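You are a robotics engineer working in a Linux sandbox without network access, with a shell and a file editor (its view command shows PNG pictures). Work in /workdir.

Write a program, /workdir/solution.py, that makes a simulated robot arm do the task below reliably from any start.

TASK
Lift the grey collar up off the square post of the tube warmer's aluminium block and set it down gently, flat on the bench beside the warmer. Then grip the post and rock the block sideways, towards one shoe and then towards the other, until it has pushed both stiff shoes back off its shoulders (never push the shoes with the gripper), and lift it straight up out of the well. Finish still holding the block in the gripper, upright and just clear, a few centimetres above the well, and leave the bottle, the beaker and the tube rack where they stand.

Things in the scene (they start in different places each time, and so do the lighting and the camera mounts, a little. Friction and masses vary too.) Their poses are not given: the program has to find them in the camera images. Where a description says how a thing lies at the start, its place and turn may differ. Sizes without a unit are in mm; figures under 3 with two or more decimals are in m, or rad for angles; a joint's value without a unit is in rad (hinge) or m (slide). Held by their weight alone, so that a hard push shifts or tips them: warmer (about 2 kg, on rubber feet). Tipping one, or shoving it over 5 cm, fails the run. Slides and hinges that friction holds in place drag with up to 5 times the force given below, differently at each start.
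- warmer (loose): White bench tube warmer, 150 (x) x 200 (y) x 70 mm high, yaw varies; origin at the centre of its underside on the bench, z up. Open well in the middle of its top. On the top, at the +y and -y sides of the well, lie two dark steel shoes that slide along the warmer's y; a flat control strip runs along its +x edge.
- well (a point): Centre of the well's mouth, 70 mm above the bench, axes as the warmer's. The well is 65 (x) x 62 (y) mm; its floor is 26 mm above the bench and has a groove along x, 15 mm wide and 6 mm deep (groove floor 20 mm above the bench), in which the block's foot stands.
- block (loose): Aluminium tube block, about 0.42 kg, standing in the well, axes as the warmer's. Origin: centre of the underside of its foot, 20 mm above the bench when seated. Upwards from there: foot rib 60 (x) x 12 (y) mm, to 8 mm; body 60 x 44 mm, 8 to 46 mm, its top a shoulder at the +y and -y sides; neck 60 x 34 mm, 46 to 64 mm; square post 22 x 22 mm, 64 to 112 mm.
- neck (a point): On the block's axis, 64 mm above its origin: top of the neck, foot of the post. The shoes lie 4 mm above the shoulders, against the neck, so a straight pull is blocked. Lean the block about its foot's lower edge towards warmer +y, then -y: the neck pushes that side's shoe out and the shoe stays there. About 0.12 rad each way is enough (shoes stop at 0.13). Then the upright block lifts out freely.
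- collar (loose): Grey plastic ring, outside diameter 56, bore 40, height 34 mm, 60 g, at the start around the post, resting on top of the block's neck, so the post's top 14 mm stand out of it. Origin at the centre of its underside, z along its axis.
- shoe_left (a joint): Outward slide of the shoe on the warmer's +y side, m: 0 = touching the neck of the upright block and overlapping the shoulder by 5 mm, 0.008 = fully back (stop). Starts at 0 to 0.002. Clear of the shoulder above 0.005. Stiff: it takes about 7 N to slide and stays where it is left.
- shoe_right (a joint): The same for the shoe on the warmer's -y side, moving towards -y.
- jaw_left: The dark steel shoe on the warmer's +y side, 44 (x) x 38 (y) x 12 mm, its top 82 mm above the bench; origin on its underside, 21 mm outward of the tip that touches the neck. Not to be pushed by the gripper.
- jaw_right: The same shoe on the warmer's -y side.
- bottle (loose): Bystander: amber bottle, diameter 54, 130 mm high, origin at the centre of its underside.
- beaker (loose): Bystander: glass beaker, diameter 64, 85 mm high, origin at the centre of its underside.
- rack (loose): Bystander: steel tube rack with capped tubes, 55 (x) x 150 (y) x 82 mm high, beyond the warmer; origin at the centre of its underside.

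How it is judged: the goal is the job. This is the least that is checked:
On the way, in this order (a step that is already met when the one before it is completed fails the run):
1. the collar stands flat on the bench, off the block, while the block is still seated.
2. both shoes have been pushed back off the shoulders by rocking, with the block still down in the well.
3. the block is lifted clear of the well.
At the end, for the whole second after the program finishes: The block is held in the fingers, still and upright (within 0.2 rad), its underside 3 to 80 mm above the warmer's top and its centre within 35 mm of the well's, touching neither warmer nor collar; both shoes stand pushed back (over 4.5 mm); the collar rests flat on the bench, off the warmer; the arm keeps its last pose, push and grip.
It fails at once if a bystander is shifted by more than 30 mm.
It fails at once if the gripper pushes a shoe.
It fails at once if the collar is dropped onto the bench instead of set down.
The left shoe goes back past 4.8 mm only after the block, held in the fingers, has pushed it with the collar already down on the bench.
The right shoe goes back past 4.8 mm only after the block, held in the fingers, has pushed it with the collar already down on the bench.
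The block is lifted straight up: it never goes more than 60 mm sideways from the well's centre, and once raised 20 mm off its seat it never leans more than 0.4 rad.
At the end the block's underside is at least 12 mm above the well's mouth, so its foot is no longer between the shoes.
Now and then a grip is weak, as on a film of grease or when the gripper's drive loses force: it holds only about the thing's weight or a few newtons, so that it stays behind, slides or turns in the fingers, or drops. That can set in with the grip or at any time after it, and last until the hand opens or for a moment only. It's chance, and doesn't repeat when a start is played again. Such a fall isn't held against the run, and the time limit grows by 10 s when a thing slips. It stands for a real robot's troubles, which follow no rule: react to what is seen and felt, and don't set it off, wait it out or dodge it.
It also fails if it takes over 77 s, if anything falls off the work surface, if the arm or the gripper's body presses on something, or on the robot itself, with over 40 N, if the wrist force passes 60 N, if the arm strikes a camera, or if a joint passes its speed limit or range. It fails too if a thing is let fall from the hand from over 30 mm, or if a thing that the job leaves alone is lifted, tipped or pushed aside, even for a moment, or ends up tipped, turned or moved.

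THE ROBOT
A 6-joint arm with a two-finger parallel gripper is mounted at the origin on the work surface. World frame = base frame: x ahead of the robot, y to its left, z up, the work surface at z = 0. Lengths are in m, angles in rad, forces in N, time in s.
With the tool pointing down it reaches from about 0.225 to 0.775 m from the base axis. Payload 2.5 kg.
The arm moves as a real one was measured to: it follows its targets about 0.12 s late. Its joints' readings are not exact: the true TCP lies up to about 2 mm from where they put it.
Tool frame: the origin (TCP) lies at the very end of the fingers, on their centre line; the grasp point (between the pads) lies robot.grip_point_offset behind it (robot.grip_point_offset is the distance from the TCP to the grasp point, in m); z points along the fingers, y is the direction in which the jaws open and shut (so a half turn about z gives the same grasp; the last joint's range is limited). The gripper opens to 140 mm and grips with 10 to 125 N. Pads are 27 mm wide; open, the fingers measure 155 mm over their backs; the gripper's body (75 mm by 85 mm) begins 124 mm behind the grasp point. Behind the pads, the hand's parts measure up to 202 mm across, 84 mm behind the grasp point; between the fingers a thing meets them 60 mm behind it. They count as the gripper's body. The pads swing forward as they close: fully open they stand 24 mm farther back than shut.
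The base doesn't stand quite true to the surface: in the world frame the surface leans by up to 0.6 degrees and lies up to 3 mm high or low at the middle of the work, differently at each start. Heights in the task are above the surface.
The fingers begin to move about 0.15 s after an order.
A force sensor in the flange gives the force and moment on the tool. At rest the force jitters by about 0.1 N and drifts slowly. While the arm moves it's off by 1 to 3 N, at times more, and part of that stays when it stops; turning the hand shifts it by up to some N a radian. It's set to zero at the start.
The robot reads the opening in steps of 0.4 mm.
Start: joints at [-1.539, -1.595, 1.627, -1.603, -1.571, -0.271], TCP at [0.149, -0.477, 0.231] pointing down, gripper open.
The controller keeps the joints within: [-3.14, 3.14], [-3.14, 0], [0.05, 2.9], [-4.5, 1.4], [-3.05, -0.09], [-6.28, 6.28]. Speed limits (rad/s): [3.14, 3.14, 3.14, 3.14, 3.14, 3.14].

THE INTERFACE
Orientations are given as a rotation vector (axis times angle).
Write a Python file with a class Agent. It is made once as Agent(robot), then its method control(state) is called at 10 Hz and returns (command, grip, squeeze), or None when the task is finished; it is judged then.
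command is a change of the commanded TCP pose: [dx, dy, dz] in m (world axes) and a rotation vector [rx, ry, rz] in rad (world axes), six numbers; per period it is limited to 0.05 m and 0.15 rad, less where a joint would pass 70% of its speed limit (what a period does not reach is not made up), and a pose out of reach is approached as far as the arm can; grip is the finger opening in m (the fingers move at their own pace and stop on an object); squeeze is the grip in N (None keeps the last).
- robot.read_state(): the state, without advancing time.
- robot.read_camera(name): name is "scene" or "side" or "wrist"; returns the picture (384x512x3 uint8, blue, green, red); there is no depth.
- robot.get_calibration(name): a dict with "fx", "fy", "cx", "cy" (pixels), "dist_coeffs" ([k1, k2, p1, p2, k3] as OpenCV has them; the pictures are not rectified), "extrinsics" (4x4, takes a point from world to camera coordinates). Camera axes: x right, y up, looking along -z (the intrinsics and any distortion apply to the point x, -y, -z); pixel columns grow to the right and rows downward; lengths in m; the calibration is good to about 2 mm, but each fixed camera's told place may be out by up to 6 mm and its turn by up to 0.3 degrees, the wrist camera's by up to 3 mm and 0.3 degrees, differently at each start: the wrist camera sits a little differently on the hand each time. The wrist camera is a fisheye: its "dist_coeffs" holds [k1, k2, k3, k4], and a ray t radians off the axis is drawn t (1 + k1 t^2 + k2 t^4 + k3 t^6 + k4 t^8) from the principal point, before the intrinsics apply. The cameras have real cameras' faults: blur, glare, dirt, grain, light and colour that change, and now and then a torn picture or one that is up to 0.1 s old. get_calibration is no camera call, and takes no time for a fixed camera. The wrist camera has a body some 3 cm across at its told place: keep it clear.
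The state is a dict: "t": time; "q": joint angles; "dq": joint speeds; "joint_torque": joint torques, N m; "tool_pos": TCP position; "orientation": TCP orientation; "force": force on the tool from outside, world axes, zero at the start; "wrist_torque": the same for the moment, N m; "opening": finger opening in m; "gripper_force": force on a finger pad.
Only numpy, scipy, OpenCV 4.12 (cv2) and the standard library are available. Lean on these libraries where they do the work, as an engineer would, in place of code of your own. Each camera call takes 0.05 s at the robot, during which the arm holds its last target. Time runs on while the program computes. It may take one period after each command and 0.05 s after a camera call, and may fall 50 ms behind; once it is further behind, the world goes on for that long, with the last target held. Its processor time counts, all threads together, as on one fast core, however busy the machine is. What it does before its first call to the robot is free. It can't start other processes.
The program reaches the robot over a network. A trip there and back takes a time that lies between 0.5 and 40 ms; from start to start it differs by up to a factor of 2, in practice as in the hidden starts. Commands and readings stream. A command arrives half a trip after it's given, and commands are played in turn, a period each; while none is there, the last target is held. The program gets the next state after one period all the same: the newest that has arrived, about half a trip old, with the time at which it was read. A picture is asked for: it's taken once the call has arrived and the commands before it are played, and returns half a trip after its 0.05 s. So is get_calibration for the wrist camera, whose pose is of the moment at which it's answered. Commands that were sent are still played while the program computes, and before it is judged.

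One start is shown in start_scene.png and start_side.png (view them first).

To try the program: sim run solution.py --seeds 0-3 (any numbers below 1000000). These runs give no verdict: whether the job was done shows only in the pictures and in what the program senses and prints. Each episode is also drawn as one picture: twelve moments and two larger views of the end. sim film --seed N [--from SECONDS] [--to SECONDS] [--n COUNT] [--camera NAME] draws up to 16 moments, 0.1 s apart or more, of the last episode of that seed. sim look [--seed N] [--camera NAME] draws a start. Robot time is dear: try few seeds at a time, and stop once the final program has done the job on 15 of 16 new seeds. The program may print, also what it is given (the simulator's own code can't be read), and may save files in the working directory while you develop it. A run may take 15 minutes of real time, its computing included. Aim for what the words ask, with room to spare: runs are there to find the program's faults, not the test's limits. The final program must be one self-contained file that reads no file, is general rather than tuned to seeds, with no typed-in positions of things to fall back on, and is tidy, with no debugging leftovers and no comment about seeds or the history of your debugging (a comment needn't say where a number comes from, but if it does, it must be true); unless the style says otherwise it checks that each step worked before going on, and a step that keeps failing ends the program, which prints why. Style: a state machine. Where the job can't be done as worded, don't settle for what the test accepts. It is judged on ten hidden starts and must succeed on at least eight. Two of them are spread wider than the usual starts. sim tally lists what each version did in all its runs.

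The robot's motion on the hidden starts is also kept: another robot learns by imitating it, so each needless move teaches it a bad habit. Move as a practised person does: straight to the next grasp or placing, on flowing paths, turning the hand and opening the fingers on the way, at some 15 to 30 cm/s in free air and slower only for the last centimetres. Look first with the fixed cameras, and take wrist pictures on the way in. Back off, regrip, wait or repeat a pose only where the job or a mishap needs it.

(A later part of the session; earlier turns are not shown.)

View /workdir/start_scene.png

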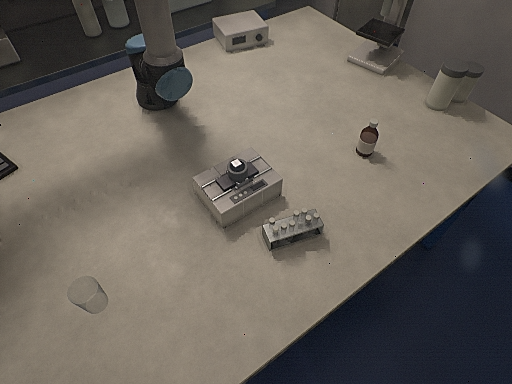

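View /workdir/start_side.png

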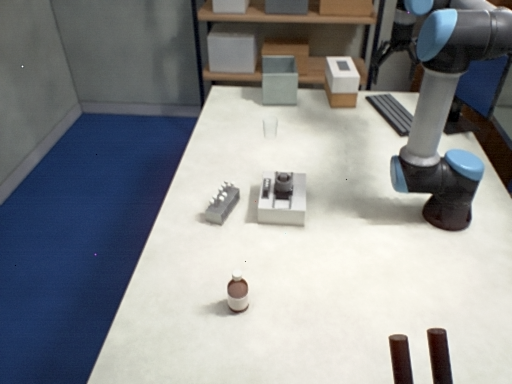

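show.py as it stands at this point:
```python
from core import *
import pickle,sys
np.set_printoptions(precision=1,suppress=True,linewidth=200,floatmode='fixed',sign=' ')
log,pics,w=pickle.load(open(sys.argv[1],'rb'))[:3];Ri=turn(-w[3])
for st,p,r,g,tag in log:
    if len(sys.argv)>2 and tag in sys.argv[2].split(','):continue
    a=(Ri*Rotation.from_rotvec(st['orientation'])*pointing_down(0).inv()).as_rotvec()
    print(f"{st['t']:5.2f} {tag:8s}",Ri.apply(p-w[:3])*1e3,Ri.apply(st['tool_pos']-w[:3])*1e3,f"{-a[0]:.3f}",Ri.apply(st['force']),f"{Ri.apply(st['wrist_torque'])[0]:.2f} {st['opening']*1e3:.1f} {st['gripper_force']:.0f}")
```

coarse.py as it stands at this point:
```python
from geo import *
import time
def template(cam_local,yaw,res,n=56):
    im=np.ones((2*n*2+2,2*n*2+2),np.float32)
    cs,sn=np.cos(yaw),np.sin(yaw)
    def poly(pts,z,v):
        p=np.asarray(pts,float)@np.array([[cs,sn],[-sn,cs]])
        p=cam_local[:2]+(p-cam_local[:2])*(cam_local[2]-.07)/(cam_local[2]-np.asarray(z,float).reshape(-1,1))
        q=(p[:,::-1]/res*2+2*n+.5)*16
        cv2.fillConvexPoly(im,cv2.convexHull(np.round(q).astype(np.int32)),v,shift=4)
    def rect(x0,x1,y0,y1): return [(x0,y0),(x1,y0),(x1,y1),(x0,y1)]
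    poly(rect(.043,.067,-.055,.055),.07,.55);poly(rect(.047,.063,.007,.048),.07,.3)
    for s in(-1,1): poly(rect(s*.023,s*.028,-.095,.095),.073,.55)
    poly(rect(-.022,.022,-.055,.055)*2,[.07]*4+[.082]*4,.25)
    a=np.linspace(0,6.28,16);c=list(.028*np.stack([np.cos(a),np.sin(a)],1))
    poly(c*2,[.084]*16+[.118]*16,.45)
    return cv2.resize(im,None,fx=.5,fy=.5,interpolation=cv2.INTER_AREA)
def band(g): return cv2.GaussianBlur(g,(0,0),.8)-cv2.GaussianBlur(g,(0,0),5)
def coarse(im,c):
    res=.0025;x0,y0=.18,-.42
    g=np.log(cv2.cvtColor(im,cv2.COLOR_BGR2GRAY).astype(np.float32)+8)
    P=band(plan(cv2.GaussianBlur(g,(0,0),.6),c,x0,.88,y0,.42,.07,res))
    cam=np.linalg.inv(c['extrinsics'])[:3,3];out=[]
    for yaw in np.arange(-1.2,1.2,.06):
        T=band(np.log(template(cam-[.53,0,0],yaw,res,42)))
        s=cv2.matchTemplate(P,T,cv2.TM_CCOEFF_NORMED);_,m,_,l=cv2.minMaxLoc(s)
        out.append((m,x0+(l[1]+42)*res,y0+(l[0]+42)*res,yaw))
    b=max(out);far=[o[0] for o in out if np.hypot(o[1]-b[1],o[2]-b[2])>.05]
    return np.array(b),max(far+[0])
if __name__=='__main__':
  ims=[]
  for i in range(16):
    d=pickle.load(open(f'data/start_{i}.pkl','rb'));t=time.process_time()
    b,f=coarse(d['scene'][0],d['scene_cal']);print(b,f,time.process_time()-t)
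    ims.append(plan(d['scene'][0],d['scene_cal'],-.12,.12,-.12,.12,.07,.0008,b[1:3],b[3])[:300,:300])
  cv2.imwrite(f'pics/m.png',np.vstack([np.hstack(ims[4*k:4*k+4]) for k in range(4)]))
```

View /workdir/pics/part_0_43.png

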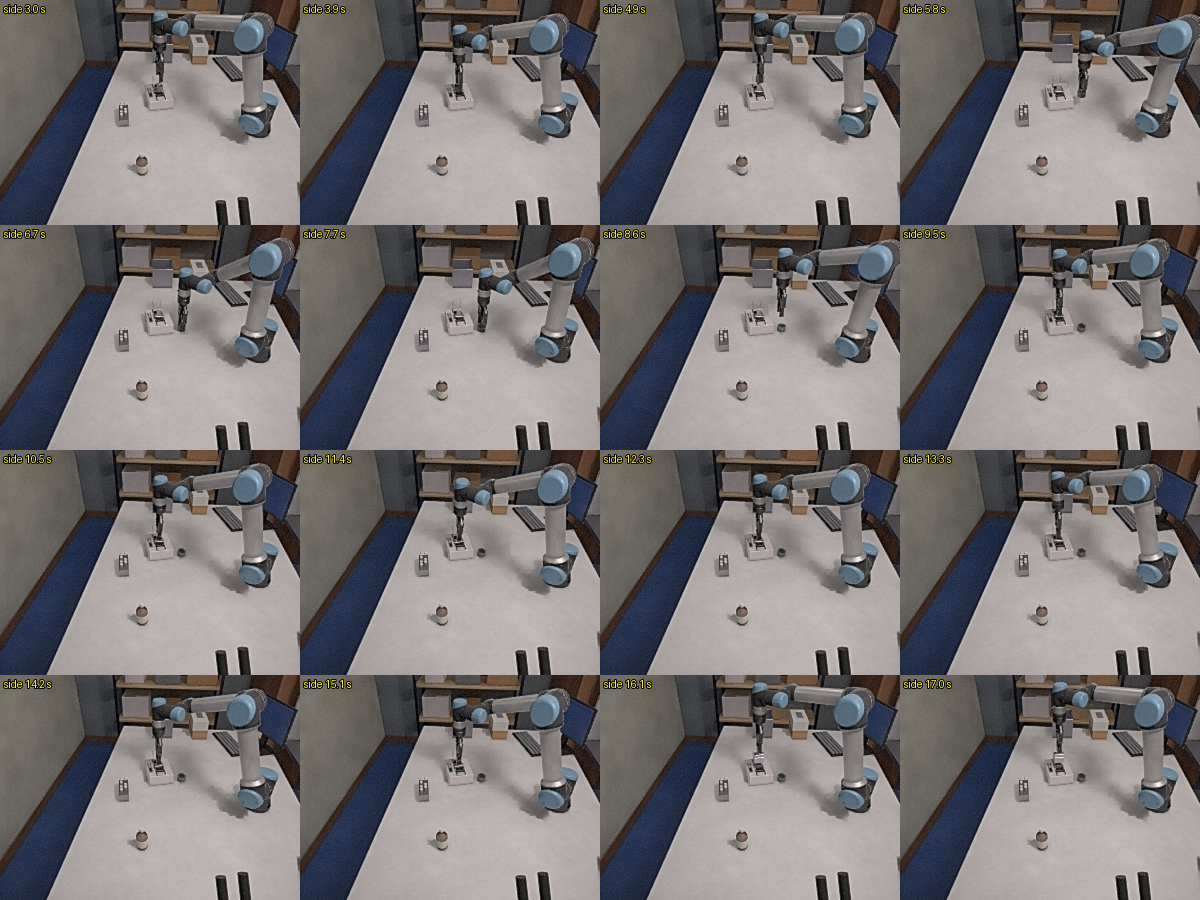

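```bash
cd /workdir; mv data/r_* data/old/; cat > mk.sh <<'E'
# state delay kind duration seeds
cat solution.py dev.txt > dev.py; cat >> dev.py <<F
    def meddle(s,o):
        t0=s.t_in.get('$1')
        if t0 and not hasattr(s,'t0'): s.t0=t0+$2
        if not hasattr(s,'t0') or s.state['t']<s.t0 or hasattr(s,'over'): return o
        if s.state['t']>s.t0+$4 or ('$3'=='weak' and o[1]>.045): s.over=1;return o
        if '$3'=='weak': return o[0],o[1],20.
        return o[0],$3,o[2]
F
sed -i 's/return o\[0\],weak,/return o[0],0,/' dev.py
echo "== $*"; sim run dev.py --seeds $5 | grep -vE 'drawn|printed|run$' | sed 's/peaks (.*limit)//'
E
bash mk.sh carry_collar 0 .058 .6 60; bash mk.sh carry_collar .9 .058 .25 61-62; bash mk.sh set_collar_down 0 .058 .25 63; bash mk.sh rock 1.5 weak 99 64; bash mk.sh lift 1.1 weak 99 65; bash mk.sh check_hold 0 .0225 .25 66-67; bash mk.sh lift .9 .0217 .05 68
```

```text
== carry_collar 0 .058 .6 60
seed 60: ran (23.08 s, 0.11 s of it while the program computed)
  : {'wrist_N': 24.44, 'joint_speed': 0.22}
      4.9 s  looking for the collar
     14.0 s  the grip on the post has gone weak
     16.4 s  left shoe pushed back 6.5 mm
     18.6 s  right shoe pushed back 8.0 mm
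     21.7 s  done: the block is held above the well
        data/r_0.43_-0.19_7906.pkl [ 0.429 -0.188  0.001  0.399] [-0.135  0.07 ] endz 181 depth 8.9 rockFy 12 Fz 17 setFz 13 {'grip_collar': 2, 'carry_collar': 2, 'approach_post': 2, 'grip_post': 2, 'rock': 2}
== carry_collar .9 .058 .25 61-62
seed 61: ran (11.94 s, 0.1 s of it while the program computed)
  : {'wrist_N': 2.3, 'joint_speed': 0.25}
      6.6 s  looking for the collar
     10.6 s  stopped in find_collar: the collar is not seen standing flat anywhere
        data/r_0.58_0.17_7951.pkl [ 0.583  0.174 -0.002  0.173] [-0.135 -0.012] endz 80 depth 10.6 rockFy 0 Fz 0 setFz 0 {}
seed 62: ran (17.12 s, 0.1 s of it while the program computed)
  : {'wrist_N': 21.02, 'joint_speed': 0.22}
      6.1 s  looking for the collar
      7.4 s  the collar stands flat on the bench
     10.4 s  left shoe pushed back 6.4 mm
     12.6 s  right shoe pushed back 6.8 mm
     15.7 s  done: the block is held above the well
        data/r_0.54_-0.02_7967.pkl [ 0.538 -0.021  0.001 -0.168] [-0.135 -0.021] endz 181 depth 7.5 rockFy 13 Fz 13 setFz 0 {}
== set_collar_down 0 .058 .25 63
seed 63: ran (19.56 s, 0.18 s of it while the program computed)
  : {'wrist_N': 18.2, 'joint_speed': 0.23}
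      7.2 s  the collar has shifted in the fingers
     10.4 s  the grip on the post has gone weak
     12.9 s  left shoe pushed back 6.7 mm
     15.1 s  right shoe pushed back 6.2 mm
     18.2 s  done: the block is held above the well
        data/r_0.64_0.12_8056.pkl [0.639 0.116 0.005 0.011] [-0.135 -0.025] endz 181 depth 4.7 rockFy 11 Fz 12 setFz 19 {'approach_post': 2, 'grip_post': 2, 'rock': 2}
== rock 1.5 weak 99 64
seed 64: ran (18.07 s, 0.1 s of it while the program computed)
  : {'wrist_N': 18.79, 'joint_speed': 0.24}
     11.4 s  left shoe pushed back 6.0 mm
     13.6 s  right shoe pushed back 6.3 mm
     16.7 s  done: the block is held above the well
        data/r_0.69_-0.10_8123.pkl [ 0.693 -0.102 -0.002 -0.136] [-0.135  0.007] endz 181 depth 10.8 rockFy 12 Fz 12 setFz 8 {}
== lift 1.1 weak 99 65
seed 65: ran (18.43 s, 0.08 s of it while the program computed)
  : {'wrist_N': 18.14, 'joint_speed': 0.25}
     11.8 s  left shoe pushed back 6.5 mm
     13.9 s  right shoe pushed back 6.4 mm
     17.1 s  done: the block is held above the well
        data/r_0.57_0.12_8194.pkl [ 0.567  0.124  0.    -0.212] [-0.135 -0.055] endz 181 depth 8.7 rockFy 13 Fz 12 setFz 12 {}
== check_hold 0 .0225 .25 66-67
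seed 66: ran (28.17 s, 0.13 s of it while the program computed)
  : {'wrist_N': 16.3, 'joint_speed': 0.23}
      7.0 s  the collar has shifted in the fingers
     14.7 s  left shoe pushed back 6.9 mm
     16.9 s  right shoe pushed back 6.2 mm
     18.8 s  putting the block back
     22.3 s  putting the block back
     26.8 s  done: the block is held above the well
        data/r_0.65_0.16_8309.pkl [0.653 0.159 0.001 0.108] [-0.135 -0.018] endz 180 depth 8.1 rockFy 11 Fz 10 setFz 12 {'approach_post': 3, 'grip_post': 3, 'lift': 3, 'put_back': 2, 'find_block': 2, 'check_hold': 2}
seed 67: ran (22.17 s, 0.13 s of it while the program computed)
  : {'wrist_N': 17.99, 'joint_speed': 0.24}
     11.3 s  left shoe pushed back 6.6 mm
     13.4 s  right shoe pushed back 6.3 mm
     16.3 s  putting the block back
     20.8 s  done: the block is held above the well
        data/r_0.50_-0.00_8267.pkl [ 0.5   -0.002  0.001 -0.155] [-0.135 -0.025] endz 181 depth 8.4 rockFy 13 Fz 9 setFz 9 {'approach_post': 2, 'grip_post': 2, 'lift': 2, 'check_hold': 2}
== lift .9 .0217 .05 68
seed 68: ran (23.21 s, 0.11 s of it while the program computed)
  : {'wrist_N': 18.93, 'joint_speed': 0.24}
     12.0 s  left shoe pushed back 6.5 mm
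     14.2 s  right shoe pushed back 6.4 mm
     16.7 s  putting the block back
     21.8 s  done: the block is held above the well
        data/r_0.58_0.10_8398.pkl [0.581 0.1   0.003 0.11 ] [-0.135 -0.01 ] endz 181 depth 6.0 rockFy 12 Fz 12 setFz 7 {'approach_post': 2, 'grip_post': 2, 'lift': 2}
```

```bash
cd /workdir; python3 show.py data/r_0.69_-0.10*.pkl | grep rock | sed -n '14,24p'; python3 show.py data/r_0.65_0.16*.pkl approach,rock,carry_collar,grip_collar | awk '$1>17.5 && $1<25'; python3 show.py data/r_0.43_-0.19*.pkl | awk '$1>12.5 && $1<15.4';python3 show.py data/r_0.64_0.12*.pkl | awk '$1>6.3 && $1<11.4' | grep -v approach; python3 - <<'E'
import pickle,glob,cv2,numpy as np
log,pics,w=pickle.load(open(glob.glob('data/r_0.58_0.17*')[0],'rb'))
cv2.imwrite('pics/m.png',np.hstack([p[2] for p in pics[-3:]]))
E
```

View /workdir/pics/m.png

```text
11.41 rock     [-0.0 10.5 92.0] [  0.4   8.5  93.3] 0.128 [ -2.1 -12.5   8.2] -3.92 19.0 99
11.57 rock     [-0.0 10.0 91.9] [  0.4   8.4  93.2] 0.128 [ -1.8 -12.2   8.1] -3.84 19.0 99
11.68 rock     [  0.0   9.2  91.9] [  0.4   8.4  93.2] 0.126 [ -1.7 -11.7   8.0] -3.76 19.0 99
11.78 rock     [-0.0  8.2 91.8] [  0.4   8.2  93.1] 0.121 [-1.2 -9.7  8.4] -3.18 19.0 99
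11.88 rock     [  0.0   7.0  91.8] [  0.5   7.9  93.1] 0.112 [-0.9 -6.8  8.6] -2.26 19.0 99
11.97 rock     [-0.0  5.6 91.7] [  0.6   7.5  93.1] 0.100 [-0.7 -3.2  9.3] -1.29 19.0 100
12.07 rock     [-0.0  4.1 91.7] [  0.6   6.5  93.1] 0.086 [-1.2 -3.0 10.1] -1.17 19.0 100
12.18 rock     [  0.0   2.5  91.6] [  0.7   5.3  93.1] 0.071 [-2.0 -2.3 11.2] -0.94 19.0 100
12.28 rock     [-0.0  0.8 91.5] [  0.7   3.9  93.1] 0.053 [-1.2 -2.1 11.8] -0.70 19.0 100
12.38 rock     [ 0.0 -0.8 91.5] [  0.7   2.4  93.1] 0.035 [-1.5 -1.8 12.7] -0.44 19.0 100
12.47 rock     [-0.0 -2.5 91.6] [  0.7   0.9  93.1] 0.015 [-1.7 -1.1 13.6] -0.16 19.0 100
18.12 lift     [-0.2 -0.1 92.4] [  0.5   0.0  92.5] -0.002 [-1.2  0.3 13.4] 0.60 19.4 96
18.22 lift     [-0.2 -0.1 94.1] [  0.5   0.1  92.6] -0.001 [-0.2  0.2  9.8] 0.65 19.4 96
18.32 lift     [-0.2 -0.1 95.7] [  0.1   0.0  92.8] -0.000 [ 0.7 -1.1  0.4] 0.30 19.4 95
18.42 lift     [-0.2 -0.1 97.4] [-0.5 -0.1 93.4] -0.000 [-0.3 -1.2 -4.3] 0.10 19.4 93
18.52 lift     [-0.2 -0.1 99.1] [-0.6 -0.1 94.9] -0.000 [-0.3 -0.6 -4.4] 0.11 19.4 89
18.62 lift     [ -0.2  -0.1 103.4] [-0.5 -0.1 96.6] -0.000 [-0.2 -1.0 -3.8] 0.14 19.4 85
18.72 lift     [ -0.2  -0.1 103.4] [-0.6 -0.1 98.5] -0.000 [-0.0 -0.2 -4.9] 0.09 19.0 81
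18.82 put_back [ -0.2  -0.1 103.4] [ -0.5  -0.1 101.6] -0.000 [ 0.0 -0.4 -4.0] 0.08 18.6 85
18.98 put_back [ -0.2  -0.1 103.4] [ -0.4  -0.1 102.9] -0.000 [-0.3 -0.5 -4.0] 0.10 18.3 94
19.07 put_back [ -0.2  -0.1 102.6] [ -0.4  -0.1 103.0] -0.000 [ 0.0 -0.7 -4.1] 0.09 18.3 94
19.18 put_back [ -0.2  -0.1 101.9] [ -0.4  -0.1 102.9] -0.000 [-0.7 -0.6 -2.4] 0.09 18.3 94
19.27 put_back [ -0.2  -0.1 102.8] [ -0.3  -0.1 102.8] -0.000 [-2.0 -0.7  3.8] 0.10 18.3 95
19.38 find_block [ -0.2  -0.1 102.8] [ -0.1  -0.1 102.8] 0.000 [-2.7 -0.4  5.2] 0.09 18.3 95
19.48 find_block [ -0.2  -0.1 102.8] [ -0.2  -0.1 102.9] 0.000 [-1.2 -0.6  0.6] 0.08 18.3 95
19.57 find_block [ -0.2  -0.1 102.8] [ -0.3  -0.1 102.7] -0.000 [-0.8 -0.9 -1.0] 0.02 26.1 0
19.68 find_block [ -0.2  -0.1 102.8] [ -0.2  -0.1 102.8] 0.000 [-0.6 -1.1 -0.5] 0.03 47.4 0
19.77 approach_post [ -0.2  -0.1 100.6] [ -0.2  -0.1 102.8] 0.000 [-0.5 -1.0 -0.7] 0.03 48.1 0
19.94 approach_post [-0.2 -0.1 95.2] [ -0.2  -0.1 102.6] 0.000 [-0.4 -0.8 -0.6] 0.03 48.1 0
20.04 approach_post [-0.2 -0.1 93.0] [ -0.1  -0.2 100.7] 0.000 [-0.6 -1.0  0.2] 0.05 48.1 0
20.14 grip_post [-0.2 -0.1 93.0] [-0.2 -0.1 96.6] 0.000 [-0.3 -1.3 -0.2] 0.05 48.1 0
20.24 grip_post [-0.2 -0.1 93.0] [-0.3 -0.1 93.9] -0.000 [-0.7 -0.9 -0.3] 0.03 48.1 0
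20.34 grip_post [-0.2 -0.1 93.0] [-0.2 -0.1 93.2] 0.000 [-0.2 -0.3  0.2] 0.03 48.1 0
20.44 grip_post [-0.2 -0.1 93.0] [-0.2 -0.2 93.0] 0.000 [-0.4 -0.3  0.3] 0.03 40.3 0
20.54 grip_post [-0.2 -0.1 93.0] [-0.0 -0.2 93.4] 0.000 [-1.8 -1.0  1.6] 0.00 19.0 98
20.64 lift     [-0.2 -0.1 94.4] [ 0.0 -0.2 93.4] 0.000 [-0.5 -0.9  3.6] 0.01 19.0 99
20.81 lift     [-0.2 -0.1 96.0] [-0.1 -0.2 93.5] 0.000 [ 0.4 -0.9 -0.1] -0.01 19.0 99
20.91 lift     [-0.2 -0.1 97.7] [-0.5 -0.1 93.8] -0.000 [-0.4 -0.9 -5.2] 0.07 19.0 98
21.01 lift     [-0.2 -0.1 99.4] [-0.6 -0.1 95.1] -0.000 [ 0.1 -1.8 -5.0] 0.08 19.0 98
21.11 lift     [ -0.2  -0.1 101.0] [-0.6 -0.1 96.7] -0.000 [-0.4 -1.7 -5.3] 0.08 19.0 98
21.21 lift     [ -0.2  -0.1 105.2] [-0.6 -0.1 98.4] -0.000 [-0.0 -1.5 -5.3] 0.08 19.0 98
21.31 lift     [ -0.2  -0.1 114.5] [ -0.6  -0.1 100.4] -0.000 [-0.7 -1.3 -4.9] 0.07 19.0 98
21.41 lift     [ -0.2  -0.1 125.8] [ -0.7  -0.1 104.4] -0.000 [-0.4 -1.5 -6.1] 0.08 19.0 98
21.51 lift     [ -0.2  -0.1 137.0] [ -0.6  -0.1 112.3] -0.000 [-0.4 -0.1 -5.9] 0.05 19.0 98
21.61 lift     [ -0.2  -0.1 148.2] [ -0.5  -0.1 122.8] -0.000 [ 0.1 -0.2 -5.3] 0.06 19.0 98
21.71 lift     [ -0.2  -0.1 159.4] [ -0.4  -0.1 133.9] -0.000 [-0.3 -0.6 -5.5] 0.03 19.0 98
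21.81 lift     [ -0.2  -0.1 170.5] [ -0.4  -0.1 145.1] -0.000 [-0.5 -0.7 -5.0] 0.06 19.0 98
21.91 lift     [ -0.2  -0.1 178.4] [ -0.4  -0.1 156.3] -0.000 [-0.0 -1.0 -4.6] 0.07 19.0 98
22.01 lift     [ -0.2  -0.1 181.0] [ -0.3  -0.1 167.1] -0.000 [ 0.1 -1.1 -3.6] 0.07 19.0 98
22.11 check_hold [ -0.2  -0.1 181.0] [ -0.3  -0.1 175.3] -0.000 [-0.5 -0.6 -3.7] 0.06 19.0 98
22.21 check_hold [ -0.2  -0.1 181.0] [ -0.3  -0.1 179.3] -0.000 [-0.6 -1.1 -4.7] 0.07 19.0 98
22.31 put_back [ -0.2  -0.1 178.6] [ -0.4  -0.1 180.3] -0.000 [ 0.4 -1.5 -1.0] 0.03 22.4 0
22.48 put_back [ -0.2  -0.1 171.9] [ -0.1  -0.2 180.7] 0.000 [ 0.1 -1.5 -0.1] 0.07 22.4 0
22.57 put_back [ -0.2  -0.1 164.7] [ -0.1  -0.2 178.5] 0.000 [-0.4 -0.8  0.7] 0.05 22.4 0
22.68 put_back [ -0.2  -0.1 157.5] [ -0.1  -0.1 173.1] 0.000 [-0.1 -1.3  0.7] 0.07 14.5 0
22.77 put_back [ -0.2  -0.1 150.3] [ -0.1  -0.1 166.3] 0.000 [-0.2 -0.2  0.8] 0.05 6.0 0
22.88 put_back [ -0.2  -0.1 146.0] [ -0.2  -0.1 159.1] 0.000 [-0.2 -1.2  0.4] 0.07 6.0 0
22.98 put_back [ -0.2  -0.1 146.0] [ -0.2  -0.1 152.2] -0.000 [-0.0 -0.9  0.3] 0.06 6.0 0
23.07 put_back [ -0.2  -0.1 146.0] [ -0.3  -0.2 147.7] -0.000 [-0.2 -0.4 -0.1] 0.04 6.0 0
23.18 find_block [ -0.2  -0.1 146.0] [ -0.3  -0.1 146.3] -0.000 [-0.2 -0.9  0.4] 0.06 6.0 0
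23.27 find_block [ -0.2  -0.1 146.0] [ -0.2  -0.1 146.0] 0.000 [-0.1 -1.2  0.4] 0.06 6.0 0
23.38 find_block [ -0.2  -0.1 146.0] [ -0.2  -0.1 146.1] -0.000 [ 0.1 -1.2  0.4] 0.05 13.8 0
23.48 find_block [ -0.2  -0.1 146.0] [ -0.2  -0.1 146.0] 0.000 [-0.1 -0.9  0.8] 0.05 38.8 0
23.57 find_block [ -0.2  -0.1 146.0] [ -0.2  -0.2 146.0] 0.000 [-0.2 -1.1  0.7] 0.06 48.1 0
23.68 approach_post [ -0.2  -0.1 143.1] [ -0.2  -0.1 146.0] 0.000 [-0.1 -1.0  0.6] 0.05 48.1 0
23.88 approach_post [ -0.1  -0.1 134.2] [ -0.1  -0.2 145.7] 0.000 [-0.3 -1.1  0.6] 0.05 48.1 0
23.98 approach_post [ -0.0  -0.0 119.5] [ -0.0  -0.1 142.9] 0.000 [-0.1 -0.5  0.9] 0.05 48.1 0
24.08 approach_post [ -0.0  -0.0 104.8] [  0.2  -0.1 135.3] 0.000 [ 0.0 -0.8  1.3] 0.07 48.1 0
24.18 approach_post [-0.0 -0.0 95.9] [  0.2  -0.0 122.5] 0.000 [-0.8 -0.5  1.2] 0.07 48.1 0
24.28 approach_post [  0.0   0.0  93.0] [ -0.0  -0.0 108.7] -0.000 [ 0.5  0.1 -0.5] 0.05 48.1 0
24.38 grip_post [  0.0   0.0  93.0] [-0.2 -0.0 98.9] -0.000 [-0.0 -1.3 -0.7] 0.05 48.1 0
24.48 grip_post [  0.0   0.0  93.0] [-0.1 -0.0 94.4] -0.000 [-0.2 -0.8  0.4] 0.03 48.1 0
24.58 grip_post [  0.0   0.0  93.0] [-0.1  0.0 93.2] -0.000 [-0.4 -1.0  0.2] 0.05 48.1 0
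24.68 grip_post [  0.0   0.0  93.0] [-0.0  0.0 93.0] -0.000 [-0.4 -0.9  0.2] 0.04 40.3 0
24.78 grip_post [  0.0   0.0  93.0] [  0.2   0.0  93.3] -0.000 [-1.1 -0.3  1.1] 0.12 19.0 98
24.88 lift     [  0.0   0.0  94.3] [  0.2   0.0  93.4] -0.000 [-0.7 -0.4  3.8] 0.13 19.0 99
12.51 approach_post [-2.5  0.2 94.4] [-28.8   2.8 106.9] -0.000 [ 2.2  3.8 -1.3] -0.14 48.1 0
12.61 approach_post [  0.0   0.2  93.1] [-14.8   1.0 100.4] -0.000 [ 1.6  4.1 -0.1] -0.10 48.1 0
12.71 grip_post [  0.0   0.2  93.1] [-5.8  0.5 95.9] -0.000 [ 1.9  4.0 -0.7] -0.07 48.1 0
12.81 grip_post [  0.0   0.2  93.1] [-1.5  0.3 93.8] -0.000 [ 1.0  4.5 -0.4] -0.09 48.1 0
12.91 grip_post [  0.0   0.2  93.1] [-0.3  0.2 93.2] -0.000 [ 1.2  4.6 -0.3] -0.08 48.1 0
13.01 grip_post [  0.0   0.2  93.1] [-0.0  0.2 93.1] -0.000 [ 1.0  4.9 -0.6] -0.09 42.1 0
13.11 grip_post [  0.0   0.2  93.1] [  0.1   0.0  93.2] 0.000 [-1.2  6.7 14.5] 0.90 19.4 88
13.21 rock     [  0.0   0.4  93.0] [ 0.1 -0.0 93.4] 0.001 [ 0.7  6.0  5.7] 0.29 19.0 98
13.38 rock     [  0.0   1.1  92.9] [ 0.1 -0.0 93.4] 0.001 [ 0.7  6.0  6.0] 0.32 19.0 98
13.47 rock     [  0.0   0.9  92.8] [  0.1   0.2  93.3] 0.003 [ 1.8  4.8  3.7] 0.02 20.1 59
13.57 rock     [  0.0   0.6  92.7] [  0.1   0.6  93.2] 0.009 [ 1.3  4.4  4.2] -0.09 20.1 58
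13.68 rock     [  0.0   0.3  92.6] [  0.2   0.6  93.2] 0.010 [ 0.7  4.7  6.2] 0.10 20.1 58
13.78 rock     [  0.0   0.2  92.5] [  0.2   0.4  93.2] 0.007 [ 0.3  5.1  6.9] 0.19 20.1 58
13.88 rock     [  0.0   0.2  92.5] [  0.2   0.1  93.1] 0.004 [ 0.4  5.8  7.4] 0.28 20.1 58
13.97 find_block [  0.0   0.2  92.5] [ 0.2 -0.1 92.9] 0.002 [ 0.7  5.9  7.2] 0.32 20.1 58
14.07 find_block [  0.0   0.2  92.5] [ 0.2 -0.1 92.9] 0.001 [ 1.0  5.6  7.5] 0.26 20.1 58
14.18 find_block [  0.0   0.2  92.5] [  0.1   0.0  92.7] 0.001 [ 0.9  4.4  0.2] -0.08 26.1 0
14.28 find_block [  0.0   0.2  92.5] [  0.0   0.2  92.5] 0.000 [ 1.2  4.2  0.2] -0.08 47.4 0
14.38 approach_post [  0.0   0.0  93.0] [  0.0   0.2  92.4] -0.000 [ 1.1  4.5  0.2] -0.08 48.1 0
14.54 grip_post [  0.0   0.0  93.0] [  0.0   0.2  92.5] -0.000 [ 1.2  4.5 -0.3] -0.08 48.1 0
14.64 grip_post [  0.0   0.0  93.0] [  0.0   0.1  92.8] -0.000 [ 1.5  4.5  0.2] -0.08 48.1 0
14.74 grip_post [  0.0   0.0  93.0] [  0.0   0.0  93.0] -0.000 [ 1.6  4.7 -0.1] -0.08 48.1 0
14.84 grip_post [  0.0   0.0  93.0] [  0.0   0.0  93.0] -0.000 [ 1.6  4.6 -0.2] -0.09 42.1 0
14.94 grip_post [  0.0   0.0  93.0] [ 0.1 -0.2 93.2] 0.000 [-0.5  6.0 14.0] 0.68 19.4 88
15.04 rock     [  0.0   0.2  92.9] [ 0.1 -0.2 93.4] 0.001 [ 0.8  5.5  5.2] 0.21 19.0 98
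15.21 rock     [-0.0  0.9 92.8] [ 0.1 -0.2 93.4] 0.001 [ 0.7  5.7  5.7] 0.28 19.0 98
15.31 rock     [-0.0  1.9 92.8] [ 0.1 -0.0 93.3] 0.004 [ 0.5  6.0  7.4] 0.51 19.0 98
 6.33 carry_collar [-127.8  -23.9  105.5] [-100.5  -18.9  148.2] 0.000 [-1.2  0.6  1.6] -0.03 56.3 13
 6.43 carry_collar [-132.3  -24.7   82.0] [-114.8  -21.6  131.5] 0.000 [-2.1  0.5  1.1] -0.03 56.3 13
 6.53 carry_collar [-134.2  -25.1   62.2] [-124.4  -23.4  110.2] 0.000 [-1.7  0.2 -0.3] -0.03 56.3 13
 6.63 carry_collar [-134.8  -25.2   48.0] [-130.3  -24.4   87.5] -0.000 [-2.2  2.0 -1.4] -0.02 56.3 13
 6.73 carry_collar [-134.9  -25.2   39.4] [-133.2  -24.9   67.5] -0.000 [-1.2  1.0 -1.4] -0.01 56.3 13
 6.83 set_collar_down [-134.9  -25.2   31.4] [-134.5  -25.1   52.2] -0.000 [-1.3  1.2 -1.6] -0.03 56.3 13
 7.00 set_collar_down [-134.9  -25.2   23.3] [-134.9  -25.2   39.4] -0.000 [-0.6  0.2 -0.0] 0.00 56.3 13
 7.10 set_collar_down [-134.9  -25.2   23.3] [-134.8  -25.2   32.8] 0.000 [-0.4  1.3  0.3] -0.02 57.8 0
 7.20 set_collar_down [-134.9  -25.2   22.3] [-135.0  -25.2   26.1] -0.000 [-1.4  1.1 -0.9] 0.01 57.8 0
 7.30 set_collar_down [-134.9  -25.2   23.9] [-134.7  -25.2   23.9] 0.000 [-3.8  1.1 15.3] -0.00 55.6 11
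 7.40 set_collar_down [-134.9  -25.2   23.9] [-134.1  -25.3   23.9] 0.000 [-4.6  0.6 17.1] 0.01 55.6 12
 7.50 set_collar_down [-134.9  -25.2   23.9] [-134.6  -25.2   23.9] 0.000 [-0.5  0.6  1.3] -0.03 53.7 12
 7.60 set_collar_down [-134.9  -25.2   23.9] [-134.8  -25.2   23.9] 0.000 [-0.7  0.9  0.2] -0.01 62.3 0
 9.27 grip_post [ 0.1 -0.3 92.7] [-4.8 -0.4 95.0] -0.000 [-0.1  0.9 -0.1] 0.00 48.1 0
 9.37 grip_post [ 0.1 -0.3 92.7] [-1.2 -0.3 93.2] -0.000 [-0.4  0.7 -0.2] -0.00 48.1 0
 9.47 grip_post [ 0.1 -0.3 92.7] [-0.2 -0.3 92.7] -0.000 [-0.9  0.7  0.1] -0.00 48.1 0
 9.57 grip_post [ 0.1 -0.3 92.7] [ 0.0 -0.3 92.7] 0.000 [-1.1  0.2 -0.4] 0.01 40.3 0
 9.67 grip_post [ 0.1 -0.3 92.7] [ 0.3 -0.3 93.0] -0.000 [-1.7  0.6 -0.2] 0.03 19.0 98
 9.77 rock     [ 0.1 -0.0 92.6] [ 0.3 -0.2 93.0] -0.000 [-1.4  0.9  3.1] 0.08 19.0 99
 9.93 rock     [ 0.1 -0.1 92.4] [ 0.2 -0.2 92.9] 0.000 [-0.4  0.6  0.6] 0.08 21.3 26
10.03 rock     [ 0.1 -0.1 92.2] [ 0.2 -0.1 92.8] 0.002 [-0.9 -0.1  1.5] -0.12 21.6 16
10.13 rock     [ 0.1 -0.2 92.1] [ 0.2 -0.2 92.6] 0.002 [-1.3 -0.1  1.7] -0.12 21.6 16
10.23 rock     [ 0.1 -0.3 91.9] [ 0.2 -0.2 92.5] 0.002 [-1.1  0.2  1.7] -0.05 21.6 16
10.33 rock     [ 0.1 -0.3 91.9] [ 0.2 -0.2 92.3] 0.001 [-1.2  0.3  1.8] -0.00 21.6 16
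10.43 find_block [ 0.1 -0.3 91.9] [ 0.2 -0.3 92.2] 0.000 [-1.0  0.4  1.6] 0.01 21.6 16
10.53 find_block [ 0.1 -0.3 91.9] [ 0.2 -0.3 92.1] 0.000 [-1.0  0.4  1.4] 0.02 21.6 16
10.63 find_block [ 0.1 -0.3 91.9] [ 0.1 -0.3 92.1] 0.000 [-0.9  0.0 -0.4] 0.02 29.5 0
10.73 find_block [ 0.1 -0.3 91.9] [ 0.1 -0.3 91.9] 0.000 [-1.0 -0.0 -0.3] 0.02 47.7 0
11.05 grip_post [  0.0   0.0  93.0] [ 0.0 -0.2 92.0] 0.000 [-1.2  0.1 -0.5] 0.02 48.1 0
11.15 grip_post [  0.0   0.0  93.0] [ 0.0 -0.1 92.7] 0.000 [-0.6  0.4 -0.0] 0.02 48.1 0
11.25 grip_post [  0.0   0.0  93.0] [  0.1   0.0  93.0] -0.000 [-1.0  0.6 -0.4] 0.01 48.1 0
11.35 grip_post [  0.0   0.0  93.0] [ 0.0 -0.0 93.0] 0.000 [-0.8  0.5 -0.5] 0.01 40.3 0
```

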